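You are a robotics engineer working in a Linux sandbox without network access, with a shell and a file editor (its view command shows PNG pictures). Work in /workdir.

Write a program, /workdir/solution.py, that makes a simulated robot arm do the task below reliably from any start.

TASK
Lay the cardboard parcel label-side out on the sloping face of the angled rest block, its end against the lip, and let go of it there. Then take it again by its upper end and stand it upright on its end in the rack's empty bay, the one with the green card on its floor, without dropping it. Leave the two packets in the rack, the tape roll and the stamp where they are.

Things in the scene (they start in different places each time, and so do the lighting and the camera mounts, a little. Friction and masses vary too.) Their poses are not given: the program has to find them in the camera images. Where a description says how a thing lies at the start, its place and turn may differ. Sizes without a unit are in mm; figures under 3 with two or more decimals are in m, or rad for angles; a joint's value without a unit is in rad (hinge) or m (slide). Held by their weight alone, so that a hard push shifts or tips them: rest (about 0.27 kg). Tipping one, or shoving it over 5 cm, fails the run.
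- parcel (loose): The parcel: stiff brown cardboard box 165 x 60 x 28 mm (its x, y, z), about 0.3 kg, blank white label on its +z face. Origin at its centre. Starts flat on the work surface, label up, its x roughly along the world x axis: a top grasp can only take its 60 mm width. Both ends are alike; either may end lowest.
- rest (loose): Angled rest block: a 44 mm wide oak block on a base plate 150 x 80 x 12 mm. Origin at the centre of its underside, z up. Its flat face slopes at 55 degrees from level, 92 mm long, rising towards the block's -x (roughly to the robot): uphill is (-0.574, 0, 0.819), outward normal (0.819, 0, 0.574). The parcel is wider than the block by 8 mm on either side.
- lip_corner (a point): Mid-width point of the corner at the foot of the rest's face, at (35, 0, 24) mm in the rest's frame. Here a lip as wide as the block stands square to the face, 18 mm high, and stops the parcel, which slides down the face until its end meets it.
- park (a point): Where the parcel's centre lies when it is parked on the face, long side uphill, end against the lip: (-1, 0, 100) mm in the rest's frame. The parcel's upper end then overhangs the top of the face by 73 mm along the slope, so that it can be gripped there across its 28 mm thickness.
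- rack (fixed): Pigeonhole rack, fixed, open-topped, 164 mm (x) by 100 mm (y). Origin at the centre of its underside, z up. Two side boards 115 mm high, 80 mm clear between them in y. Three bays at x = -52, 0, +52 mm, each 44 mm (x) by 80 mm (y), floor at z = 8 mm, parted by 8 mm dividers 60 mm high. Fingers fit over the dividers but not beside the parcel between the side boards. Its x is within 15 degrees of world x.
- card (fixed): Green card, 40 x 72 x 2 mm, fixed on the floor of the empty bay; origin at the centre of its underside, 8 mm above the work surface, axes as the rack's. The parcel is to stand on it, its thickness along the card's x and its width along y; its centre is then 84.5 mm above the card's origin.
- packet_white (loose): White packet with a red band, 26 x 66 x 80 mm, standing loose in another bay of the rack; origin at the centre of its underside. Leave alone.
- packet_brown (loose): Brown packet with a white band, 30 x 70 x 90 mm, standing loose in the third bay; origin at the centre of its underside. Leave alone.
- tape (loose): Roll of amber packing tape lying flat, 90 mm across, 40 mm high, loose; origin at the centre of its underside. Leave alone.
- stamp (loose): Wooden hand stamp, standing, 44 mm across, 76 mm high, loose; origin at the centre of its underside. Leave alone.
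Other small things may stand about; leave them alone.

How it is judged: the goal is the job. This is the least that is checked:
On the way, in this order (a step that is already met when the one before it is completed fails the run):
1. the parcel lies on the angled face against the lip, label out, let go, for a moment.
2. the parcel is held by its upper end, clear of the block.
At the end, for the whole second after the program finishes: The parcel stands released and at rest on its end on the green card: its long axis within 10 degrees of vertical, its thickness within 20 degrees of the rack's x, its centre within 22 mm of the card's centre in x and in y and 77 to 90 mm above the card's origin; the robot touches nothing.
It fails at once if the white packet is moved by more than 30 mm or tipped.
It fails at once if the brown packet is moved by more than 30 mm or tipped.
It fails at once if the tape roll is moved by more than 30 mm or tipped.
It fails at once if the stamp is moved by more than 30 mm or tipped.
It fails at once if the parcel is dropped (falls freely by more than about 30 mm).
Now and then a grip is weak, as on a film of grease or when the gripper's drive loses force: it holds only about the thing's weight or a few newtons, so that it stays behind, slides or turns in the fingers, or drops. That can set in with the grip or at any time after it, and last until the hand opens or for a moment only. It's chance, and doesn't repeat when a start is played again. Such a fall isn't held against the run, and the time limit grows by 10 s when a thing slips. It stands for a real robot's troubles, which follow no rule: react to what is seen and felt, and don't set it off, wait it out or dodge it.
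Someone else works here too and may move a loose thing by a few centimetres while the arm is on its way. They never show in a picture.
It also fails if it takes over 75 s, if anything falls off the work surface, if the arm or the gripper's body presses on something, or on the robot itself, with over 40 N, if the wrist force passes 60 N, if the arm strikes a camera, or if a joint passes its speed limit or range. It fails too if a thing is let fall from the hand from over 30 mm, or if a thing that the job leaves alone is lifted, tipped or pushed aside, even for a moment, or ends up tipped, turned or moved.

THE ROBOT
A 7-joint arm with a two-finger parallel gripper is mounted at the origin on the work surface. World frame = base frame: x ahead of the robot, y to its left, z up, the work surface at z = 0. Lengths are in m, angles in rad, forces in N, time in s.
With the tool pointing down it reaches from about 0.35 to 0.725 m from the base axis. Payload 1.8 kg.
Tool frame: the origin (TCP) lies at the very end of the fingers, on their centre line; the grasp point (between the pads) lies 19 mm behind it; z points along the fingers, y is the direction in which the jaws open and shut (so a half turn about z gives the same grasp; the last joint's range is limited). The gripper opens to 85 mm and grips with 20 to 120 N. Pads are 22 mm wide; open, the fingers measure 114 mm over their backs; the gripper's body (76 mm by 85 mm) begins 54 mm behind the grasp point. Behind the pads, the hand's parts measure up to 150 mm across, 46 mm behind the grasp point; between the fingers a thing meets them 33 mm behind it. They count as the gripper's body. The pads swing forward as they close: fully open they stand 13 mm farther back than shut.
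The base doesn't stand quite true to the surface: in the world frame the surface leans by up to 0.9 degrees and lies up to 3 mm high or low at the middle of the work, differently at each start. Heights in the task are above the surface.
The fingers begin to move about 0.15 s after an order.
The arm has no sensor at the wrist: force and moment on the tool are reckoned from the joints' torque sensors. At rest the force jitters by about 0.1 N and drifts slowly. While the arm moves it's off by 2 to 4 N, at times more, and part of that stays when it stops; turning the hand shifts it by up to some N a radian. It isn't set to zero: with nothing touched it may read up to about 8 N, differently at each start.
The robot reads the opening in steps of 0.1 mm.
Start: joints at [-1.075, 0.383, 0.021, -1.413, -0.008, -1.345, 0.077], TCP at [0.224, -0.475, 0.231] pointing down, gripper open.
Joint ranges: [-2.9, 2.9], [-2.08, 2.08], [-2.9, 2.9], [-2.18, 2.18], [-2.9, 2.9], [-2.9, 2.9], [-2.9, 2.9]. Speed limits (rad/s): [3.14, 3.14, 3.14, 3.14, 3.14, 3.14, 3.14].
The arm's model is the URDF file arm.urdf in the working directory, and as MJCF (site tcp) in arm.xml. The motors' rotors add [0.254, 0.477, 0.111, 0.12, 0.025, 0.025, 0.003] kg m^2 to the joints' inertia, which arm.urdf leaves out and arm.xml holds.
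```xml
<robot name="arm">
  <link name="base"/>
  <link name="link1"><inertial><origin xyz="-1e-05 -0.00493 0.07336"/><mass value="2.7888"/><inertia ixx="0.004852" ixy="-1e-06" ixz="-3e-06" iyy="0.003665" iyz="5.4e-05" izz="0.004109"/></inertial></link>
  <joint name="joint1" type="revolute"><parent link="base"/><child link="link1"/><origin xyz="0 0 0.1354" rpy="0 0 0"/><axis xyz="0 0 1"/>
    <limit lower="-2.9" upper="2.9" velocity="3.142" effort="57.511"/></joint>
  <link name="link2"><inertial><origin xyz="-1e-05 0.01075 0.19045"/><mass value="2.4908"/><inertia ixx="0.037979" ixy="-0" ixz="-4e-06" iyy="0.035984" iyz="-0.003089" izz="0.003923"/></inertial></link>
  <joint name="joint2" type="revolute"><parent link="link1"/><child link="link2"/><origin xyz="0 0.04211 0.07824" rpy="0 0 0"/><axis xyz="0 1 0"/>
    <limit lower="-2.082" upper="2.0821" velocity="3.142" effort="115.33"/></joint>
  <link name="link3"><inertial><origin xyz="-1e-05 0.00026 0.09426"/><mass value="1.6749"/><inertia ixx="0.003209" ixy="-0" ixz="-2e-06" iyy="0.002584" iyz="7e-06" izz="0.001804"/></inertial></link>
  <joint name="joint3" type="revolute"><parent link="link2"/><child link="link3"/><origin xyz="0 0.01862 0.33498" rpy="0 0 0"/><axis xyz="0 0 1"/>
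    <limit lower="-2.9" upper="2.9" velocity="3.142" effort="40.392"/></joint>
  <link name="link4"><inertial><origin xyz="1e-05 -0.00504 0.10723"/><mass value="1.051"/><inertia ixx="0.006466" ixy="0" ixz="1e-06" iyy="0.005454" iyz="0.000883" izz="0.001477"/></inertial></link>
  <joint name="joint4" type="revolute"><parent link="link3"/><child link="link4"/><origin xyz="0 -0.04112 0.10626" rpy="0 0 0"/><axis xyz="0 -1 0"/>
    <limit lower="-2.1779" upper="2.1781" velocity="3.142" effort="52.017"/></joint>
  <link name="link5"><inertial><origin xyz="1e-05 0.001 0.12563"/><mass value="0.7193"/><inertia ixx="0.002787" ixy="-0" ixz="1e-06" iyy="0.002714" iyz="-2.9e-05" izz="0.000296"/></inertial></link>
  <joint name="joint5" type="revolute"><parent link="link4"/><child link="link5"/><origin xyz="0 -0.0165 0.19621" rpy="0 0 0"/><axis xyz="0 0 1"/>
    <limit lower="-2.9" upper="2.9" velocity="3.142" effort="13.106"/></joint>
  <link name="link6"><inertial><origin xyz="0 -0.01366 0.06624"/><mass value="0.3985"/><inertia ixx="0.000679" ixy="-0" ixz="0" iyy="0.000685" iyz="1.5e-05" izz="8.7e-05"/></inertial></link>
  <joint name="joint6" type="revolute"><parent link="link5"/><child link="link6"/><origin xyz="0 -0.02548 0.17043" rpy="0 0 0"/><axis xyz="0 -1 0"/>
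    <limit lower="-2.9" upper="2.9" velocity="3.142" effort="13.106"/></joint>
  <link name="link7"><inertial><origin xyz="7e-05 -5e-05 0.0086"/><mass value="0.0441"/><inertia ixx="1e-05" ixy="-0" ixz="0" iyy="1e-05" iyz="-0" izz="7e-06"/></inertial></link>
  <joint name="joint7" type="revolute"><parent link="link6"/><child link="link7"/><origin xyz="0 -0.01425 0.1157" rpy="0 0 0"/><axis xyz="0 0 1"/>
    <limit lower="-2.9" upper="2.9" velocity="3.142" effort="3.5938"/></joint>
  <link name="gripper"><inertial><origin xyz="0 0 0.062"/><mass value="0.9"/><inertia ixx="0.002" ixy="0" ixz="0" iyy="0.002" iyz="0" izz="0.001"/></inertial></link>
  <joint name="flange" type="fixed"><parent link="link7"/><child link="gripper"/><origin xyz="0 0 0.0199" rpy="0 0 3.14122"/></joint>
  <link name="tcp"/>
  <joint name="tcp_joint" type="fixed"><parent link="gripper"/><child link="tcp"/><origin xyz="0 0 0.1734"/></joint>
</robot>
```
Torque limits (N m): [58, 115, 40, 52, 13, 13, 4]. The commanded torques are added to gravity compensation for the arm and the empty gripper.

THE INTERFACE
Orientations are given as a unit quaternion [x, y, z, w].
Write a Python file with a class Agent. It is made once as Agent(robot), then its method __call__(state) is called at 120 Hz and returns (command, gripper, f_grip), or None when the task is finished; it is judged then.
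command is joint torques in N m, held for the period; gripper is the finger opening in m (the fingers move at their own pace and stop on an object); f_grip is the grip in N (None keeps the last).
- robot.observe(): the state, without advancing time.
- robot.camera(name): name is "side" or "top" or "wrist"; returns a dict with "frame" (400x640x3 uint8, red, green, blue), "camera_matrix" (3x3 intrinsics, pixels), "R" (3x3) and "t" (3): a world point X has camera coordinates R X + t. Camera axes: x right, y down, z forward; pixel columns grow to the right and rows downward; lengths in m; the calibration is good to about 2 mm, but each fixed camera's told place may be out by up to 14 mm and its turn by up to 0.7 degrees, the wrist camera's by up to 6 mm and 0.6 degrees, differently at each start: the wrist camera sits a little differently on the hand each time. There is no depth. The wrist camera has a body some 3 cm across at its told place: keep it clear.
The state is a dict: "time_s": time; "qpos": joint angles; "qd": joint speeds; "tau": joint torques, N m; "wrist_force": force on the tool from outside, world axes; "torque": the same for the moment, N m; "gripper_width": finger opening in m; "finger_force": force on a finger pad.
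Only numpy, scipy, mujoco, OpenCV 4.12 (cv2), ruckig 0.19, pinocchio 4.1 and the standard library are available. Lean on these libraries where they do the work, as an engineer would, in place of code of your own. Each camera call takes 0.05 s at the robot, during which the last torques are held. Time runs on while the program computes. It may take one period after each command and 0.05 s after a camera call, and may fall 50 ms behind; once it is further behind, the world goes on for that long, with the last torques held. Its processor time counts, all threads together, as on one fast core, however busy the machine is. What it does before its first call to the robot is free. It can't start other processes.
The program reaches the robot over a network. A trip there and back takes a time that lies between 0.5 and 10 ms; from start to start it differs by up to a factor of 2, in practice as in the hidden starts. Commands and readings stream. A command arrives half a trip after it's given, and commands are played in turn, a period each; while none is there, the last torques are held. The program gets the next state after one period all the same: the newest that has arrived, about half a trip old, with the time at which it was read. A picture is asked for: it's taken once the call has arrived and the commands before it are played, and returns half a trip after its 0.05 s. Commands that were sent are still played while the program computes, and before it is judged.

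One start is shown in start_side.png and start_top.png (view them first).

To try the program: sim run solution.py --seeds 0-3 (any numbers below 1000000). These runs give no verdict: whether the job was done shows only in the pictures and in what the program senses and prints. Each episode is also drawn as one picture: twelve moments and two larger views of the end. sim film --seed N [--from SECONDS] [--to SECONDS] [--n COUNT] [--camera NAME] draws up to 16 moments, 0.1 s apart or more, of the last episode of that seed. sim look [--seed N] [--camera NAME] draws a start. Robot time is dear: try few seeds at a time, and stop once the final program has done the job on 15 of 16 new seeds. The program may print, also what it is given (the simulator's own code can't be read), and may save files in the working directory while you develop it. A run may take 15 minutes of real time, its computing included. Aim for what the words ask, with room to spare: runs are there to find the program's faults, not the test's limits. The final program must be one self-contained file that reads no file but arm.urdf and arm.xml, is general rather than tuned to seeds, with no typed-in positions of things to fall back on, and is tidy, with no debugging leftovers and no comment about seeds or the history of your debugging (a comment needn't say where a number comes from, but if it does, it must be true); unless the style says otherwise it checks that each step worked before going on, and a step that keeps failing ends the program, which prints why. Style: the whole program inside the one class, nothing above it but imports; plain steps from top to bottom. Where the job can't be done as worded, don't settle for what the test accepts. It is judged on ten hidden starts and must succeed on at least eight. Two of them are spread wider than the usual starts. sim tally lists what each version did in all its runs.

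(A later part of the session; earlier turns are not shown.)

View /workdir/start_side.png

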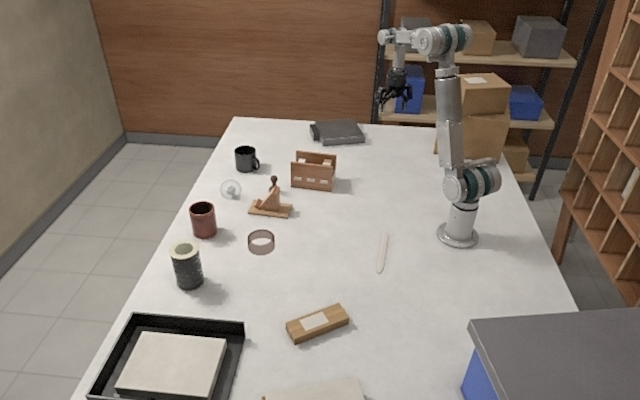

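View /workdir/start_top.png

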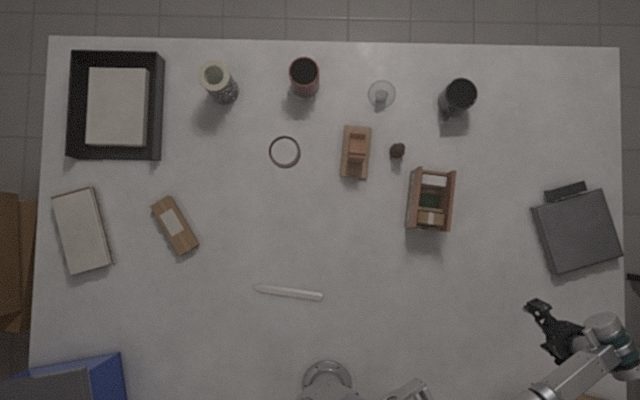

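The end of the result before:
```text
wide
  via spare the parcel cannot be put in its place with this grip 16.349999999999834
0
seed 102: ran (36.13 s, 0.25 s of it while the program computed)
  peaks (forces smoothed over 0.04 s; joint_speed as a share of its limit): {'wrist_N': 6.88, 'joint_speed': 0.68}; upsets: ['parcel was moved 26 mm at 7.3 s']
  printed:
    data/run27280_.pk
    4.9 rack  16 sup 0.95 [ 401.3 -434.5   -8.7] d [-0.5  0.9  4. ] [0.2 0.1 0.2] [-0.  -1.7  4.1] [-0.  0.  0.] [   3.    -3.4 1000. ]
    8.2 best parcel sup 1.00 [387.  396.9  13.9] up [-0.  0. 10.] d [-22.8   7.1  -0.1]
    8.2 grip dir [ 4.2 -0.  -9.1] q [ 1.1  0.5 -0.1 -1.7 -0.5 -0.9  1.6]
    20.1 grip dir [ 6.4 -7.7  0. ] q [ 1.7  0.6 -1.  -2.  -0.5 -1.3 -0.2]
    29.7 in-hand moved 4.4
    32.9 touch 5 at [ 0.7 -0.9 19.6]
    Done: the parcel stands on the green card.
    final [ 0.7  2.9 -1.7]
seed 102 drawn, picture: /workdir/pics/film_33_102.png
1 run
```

```bash
cd /workdir; awk 'length>120{print FILENAME": "FNR}' solution.py; sim run solution.py --seeds 200-207
```

```text
seed 200: ran (38.39 s, 0.3 s of it while the program computed)
  peaks (forces smoothed over 0.04 s; joint_speed as a share of its limit): {'wrist_N': 8.7, 'joint_speed': 0.67}
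  printed:
    Done: the parcel stands on the green card.
seed 201: ran (38.51 s, 0.45 s of it while the program computed)
  peaks (forces smoothed over 0.04 s; joint_speed as a share of its limit): {'wrist_N': 5.19, 'joint_speed': 0.68}
  printed:
    Done: the parcel stands on the green card.
seed 202: ran (35.82 s, 0.31 s of it while the program computed)
  peaks (forces smoothed over 0.04 s; joint_speed as a share of its limit): {'wrist_N': 6.54, 'joint_speed': 0.66}
  printed:
    Done: the parcel stands on the green card.
seed 203: ran (39.35 s, 0.38 s of it while the program computed)
  peaks (forces smoothed over 0.04 s; joint_speed as a share of its limit): {'wrist_N': 8.65, 'joint_speed': 0.67}; upsets: ['parcel was moved 23 mm at 10.3 s']
  printed:
    Done: the parcel stands on the green card.
seed 204: ran (37.26 s, 0.05 s of it while the program computed)
  peaks (forces smoothed over 0.04 s; joint_speed as a share of its limit): {'wrist_N': 7.83, 'joint_speed': 0.67}
  printed:
    Done: the parcel stands on the green card.
seed 205: ran (38.35 s, 0.07 s of it while the program computed)
  peaks (forces smoothed over 0.04 s; joint_speed as a share of its limit): {'wrist_N': 5.09, 'joint_speed': 0.7}; upsets: ['parcel was moved 21 mm at 9.7 s']
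  printed:
    Done: the parcel stands on the green card.
seed 206: ran (37.37 s, 0.05 s of it while the program computed)
  peaks (forces smoothed over 0.04 s; joint_speed as a share of its limit): {'wrist_N': 6.68, 'joint_speed': 0.7}; upsets: ['parcel was moved 22 mm at 8.4 s']
  printed:
    Done: the parcel stands on the green card.
seed 207: ran (35.29 s, 0.1 s of it while the program computed)
  peaks (forces smoothed over 0.04 s; joint_speed as a share of its limit): {'wrist_N': 6.93, 'joint_speed': 0.68}; upsets: ['parcel was moved 16 mm at 7.5 s']
  printed:
    Done: the parcel stands on the green card.
seed 200 drawn, picture: /workdir/pics/film_41_200.png
seed 201 drawn, picture: /workdir/pics/film_41_201.png
seed 202 drawn, picture: /workdir/pics/film_41_202.png
seed 203 drawn, picture: /workdir/pics/film_41_203.png
seed 204 drawn, picture: /workdir/pics/film_41_204.png
seed 205 drawn, picture: /workdir/pics/film_41_205.png
seed 206 drawn, picture: /workdir/pics/film_41_206.png
seed 207 drawn, picture: /workdir/pics/film_41_207.png
8 run
```

```bash
cd /workdir; sim run solution.py --seeds 208-215; python3 -c "
import cv2,glob,numpy as np
I=[cv2.resize(cv2.imread(glob.glob(f'pics/film_*_{s}.png')[0])[675:],(900,338)) for s in range(200,216)]
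for s,i in zip(range(200,216),I): cv2.putText(i,str(s),(400,25),0,.8,(0,0,255),2)
for k in (0,1): cv2.imwrite(f'end{k}.png',np.vstack([np.hstack(I[8*k+i:8*k+i+2]) for i in range(0,8,2)]))"; sim tally
```

View /workdir/end0.png

View /workdir/end1.png

```text
seed 208: ran (35.21 s, 0.11 s of it while the program computed)
  peaks (forces smoothed over 0.04 s; joint_speed as a share of its limit): {'wrist_N': 7.47, 'joint_speed': 0.68}
  printed:
    Done: the parcel stands on the green card.
seed 209: ran (36.28 s, 0.06 s of it while the program computed)
  peaks (forces smoothed over 0.04 s; joint_speed as a share of its limit): {'wrist_N': 9.49, 'joint_speed': 0.68}
  printed:
    Done: the parcel stands on the green card.
seed 210: ran (34.97 s, 0.1 s of it while the program computed)
  peaks (forces smoothed over 0.04 s; joint_speed as a share of its limit): {'wrist_N': 6.82, 'joint_speed': 0.68}; upsets: ['parcel was moved 23 mm at 8.4 s']
  printed:
    Done: the parcel stands on the green card.
seed 211: ran (36.78 s, 0.11 s of it while the program computed)
  peaks (forces smoothed over 0.04 s; joint_speed as a share of its limit): {'wrist_N': 7.24, 'joint_speed': 0.71}; upsets: ['parcel was moved 22 mm at 8.9 s']
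  printed:
    Done: the parcel stands on the green card.
seed 212: ran (42.43 s, 0.16 s of it while the program computed)
  peaks (forces smoothed over 0.04 s; joint_speed as a share of its limit): {'wrist_N': 5.88, 'joint_speed': 0.68}
  printed:
    27.1 s: the grip is weak; trying again.
    Done: the parcel stands on the green card.
seed 213: ran (36.43 s, 0.05 s of it while the program computed)
  peaks (forces smoothed over 0.04 s; joint_speed as a share of its limit): {'wrist_N': 7.21, 'joint_speed': 0.68}
  printed:
    Done: the parcel stands on the green card.
seed 214: ran (36.68 s, 0.05 s of it while the program computed)
  peaks (forces smoothed over 0.04 s; joint_speed as a share of its limit): {'wrist_N': 6.2, 'joint_speed': 0.66}; upsets: ['parcel was moved 24 mm at 6.5 s']
  printed:
    Done: the parcel stands on the green card.
seed 215: ran (38.29 s, 0.23 s of it while the program computed)
  peaks (forces smoothed over 0.04 s; joint_speed as a share of its limit): {'wrist_N': 5.8, 'joint_speed': 0.68}; upsets: ['parcel was moved 25 mm at 1.6 s']
  printed:
    Done: the parcel stands on the green card.
seed 208 drawn, picture: /workdir/pics/film_49_208.png
seed 209 drawn, picture: /workdir/pics/film_49_209.png
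seed 210 drawn, picture: /workdir/pics/film_49_210.png
seed 211 drawn, picture: /workdir/pics/film_49_211.png
seed 212 drawn, picture: /workdir/pics/film_49_212.png
seed 213 drawn, picture: /workdir/pics/film_49_213.png
seed 214 drawn, picture: /workdir/pics/film_49_214.png
seed 215 drawn, picture: /workdir/pics/film_49_215.png
8 run
versions 1-5: 12 runs
version 6, dev.py: 2 runs, on seeds 11-12; peak wrist force 7 N, highest fall 0 mm, largest shift of a thing to be left alone 0 mm
version 7, dev.py: 4 runs, on seeds 5-8; peak wrist force 7 N, highest fall 1 mm, largest shift of a thing to be left alone 0 mm
version 8, dev.py: 2 runs, on seeds 11-12; peak wrist force 27 N, highest fall 132 mm, largest shift of a thing to be left alone 0 mm
version 9, dev.py: 1 runs, on seeds 13; peak wrist force 7 N, highest fall 91 mm, largest shift of a thing to be left alone 0 mm
version 10, dev.py: 2 runs, on seeds 14-15; peak wrist force 17 N, highest fall 10 mm, largest shift of a thing to be left alone 0 mm
version 11, dev.py: 2 runs, on seeds 15-16; peak wrist force 16 N, highest fall 0 mm, largest shift of a thing to be left alone 0 mm
version 12, dev.py: 1 runs, on seeds 17; peak wrist force 7 N, highest fall 46 mm, largest shift of a thing to be left alone 0 mm
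version 13, dev.py: 1 runs, on seeds 18; peak wrist force 9 N, highest fall 45 mm, largest shift of a thing to be left alone 0 mm
version 14, dev.py: 1 runs, on seeds 19; peak wrist force 5 N, highest fall 88 mm, largest shift of a thing to be left alone 0 mm
version 15, solution.py: 4 runs, on seeds 100-103; peak wrist force 7 N, highest fall 0 mm, largest shift of a thing to be left alone 0 mm
version 16, dev.py: 1 runs, on seeds 102; peak wrist force 7 N, highest fall 0 mm, largest shift of a thing to be left alone 0 mm
version 17, solution.py as it stands: 16 runs, on seeds 200-215; peak wrist force 10 N, highest fall 1 mm, largest shift of a thing to be left alone 0 mm
```

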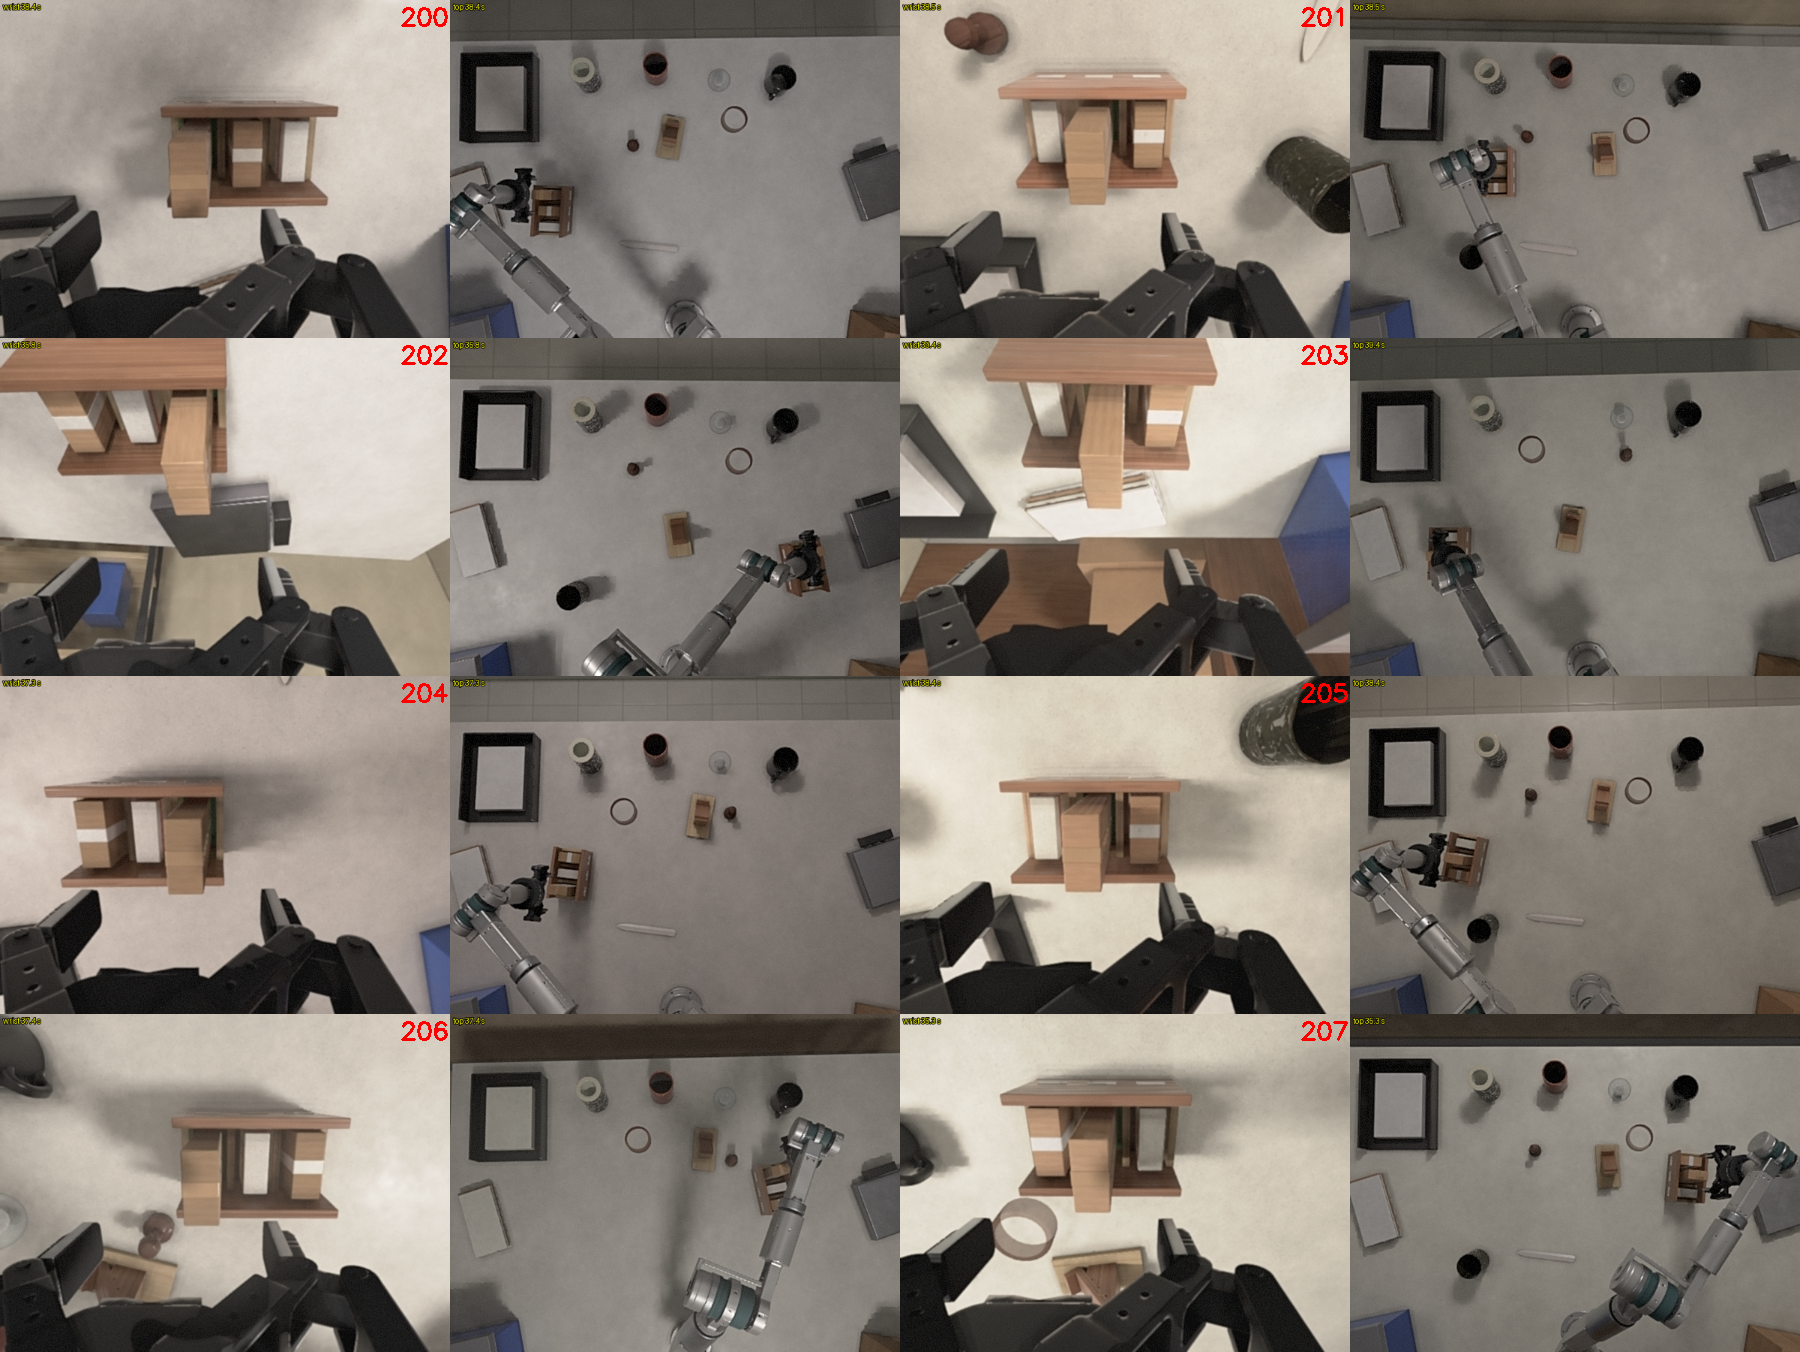

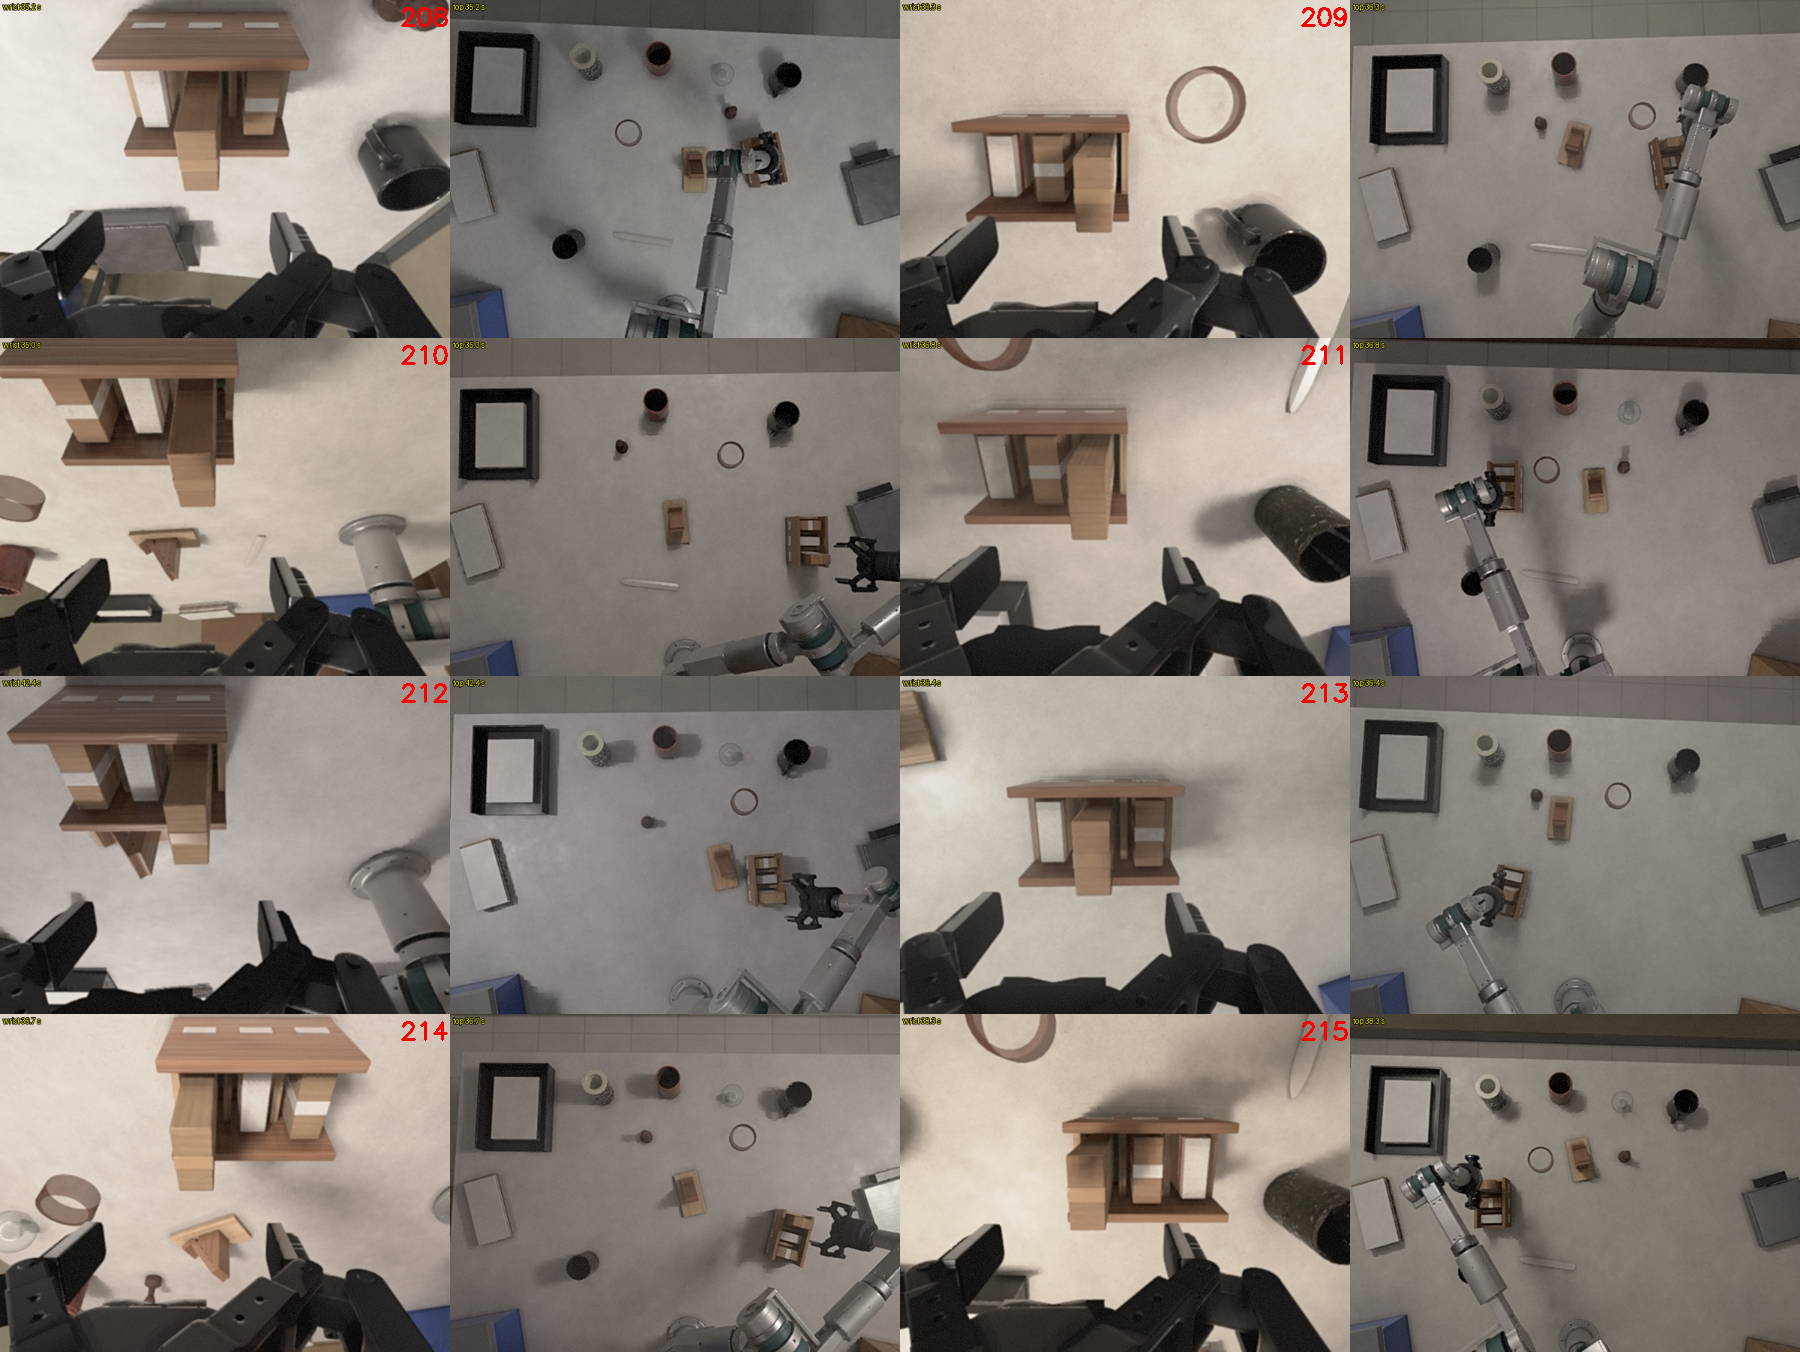

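```bash
cd /workdir; sim film --seed 210 --from 17.5 --to 34 --n 12 --camera side; python3 -c "
import cv2,glob,os
f=max(glob.glob('pics/part_*_210.png'),key=os.path.getmtime);i=cv2.imread(f);cv2.imwrite('m.png',cv2.resize(i,None,fx=1.6,fy=1.6,interpolation=cv2.INTER_CUBIC))"; head -24 solution.py; grep -n -i "seed\|debug\|open(" solution.py
```

View /workdir/m.png

```text
picture: /workdir/pics/part_3_210.png
from itertools import combinations, product
from types import SimpleNamespace

import cv2
import mujoco
import numpy as np
import ruckig
from numpy.linalg import inv, norm
from scipy.interpolate import CubicSpline
from scipy.optimize import least_squares


class Agent:
    """Parks a parcel on a sloping rest, takes it again by its upper end and stands it in a rack.

    Start reading at job(). The steps are generators that yield once per control period; a step that
    does not work raises Setback. Poses are 4x4 matrices, in the world frame unless said otherwise."""

    class Setback(Exception):
        """A step did not work."""

    DT = 1 / 120
    UP = np.array([0.0, 0.0, 1.0])
```

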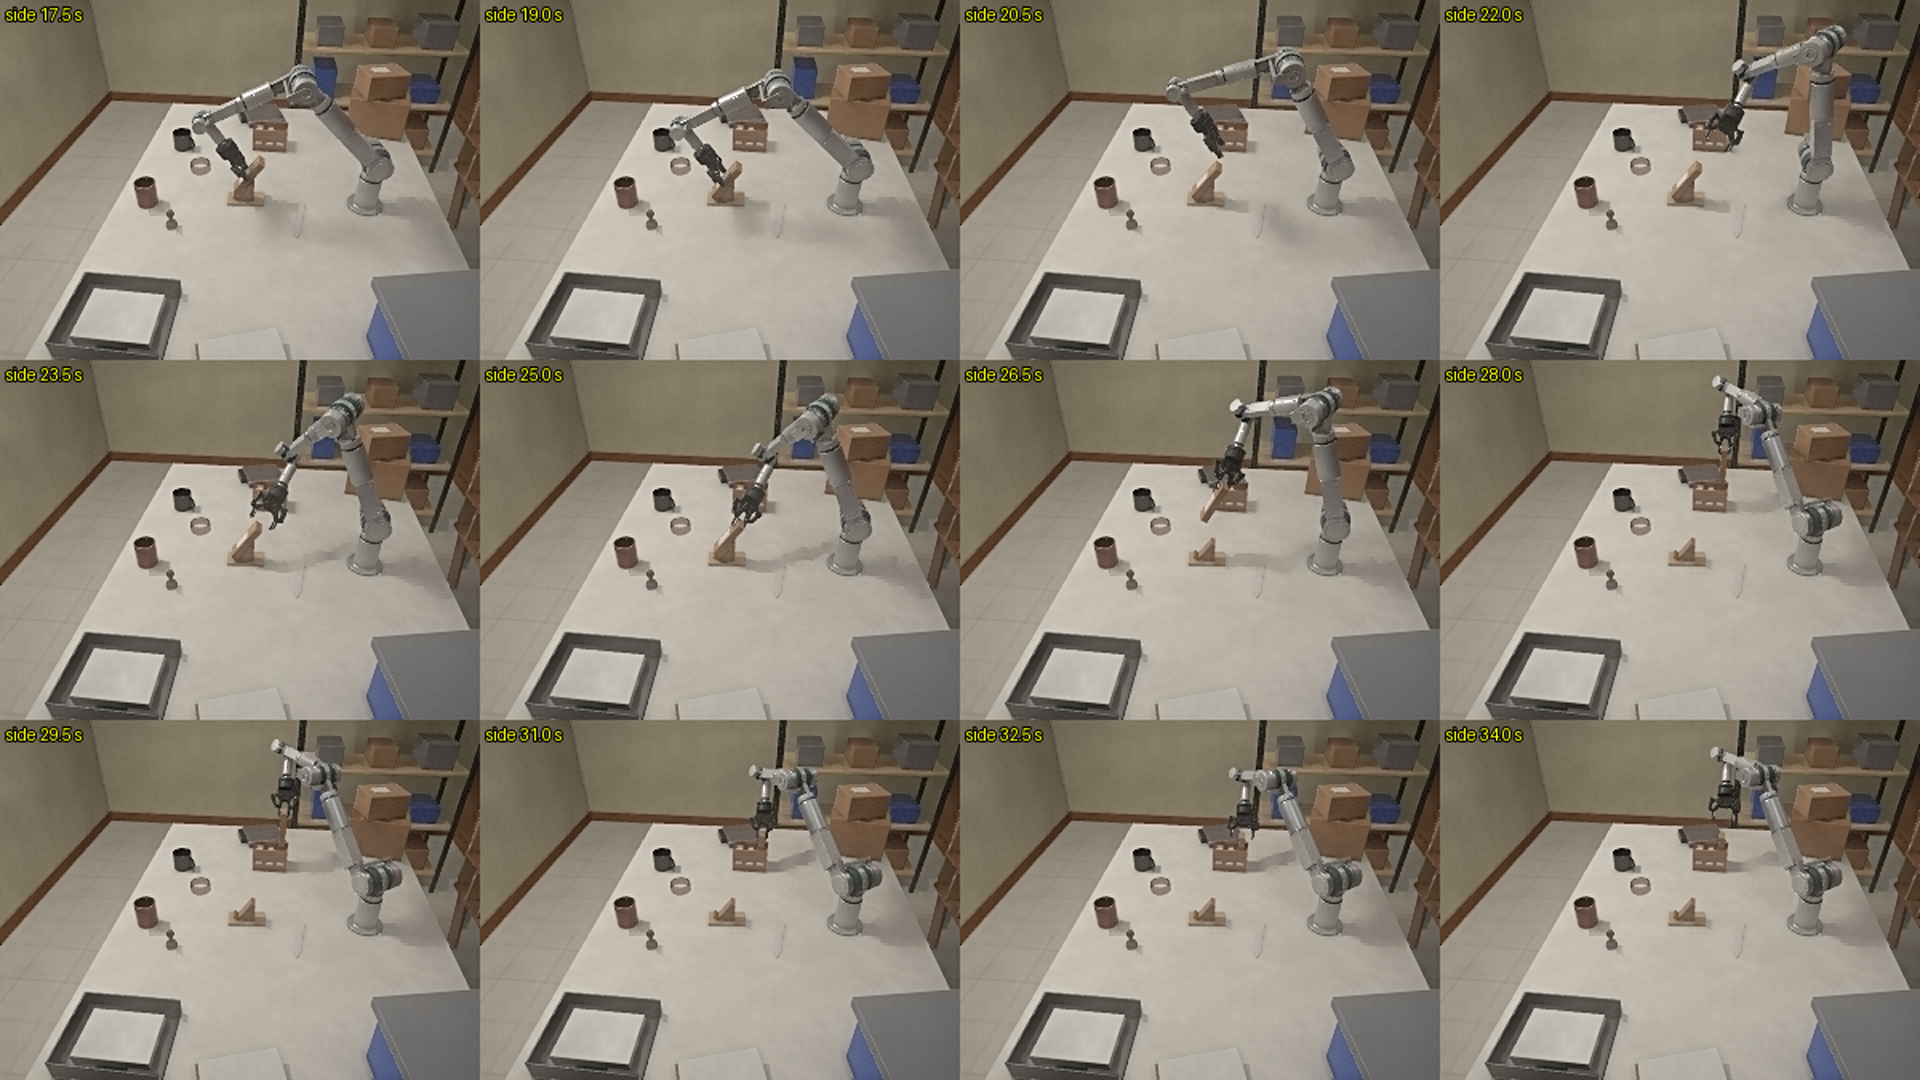

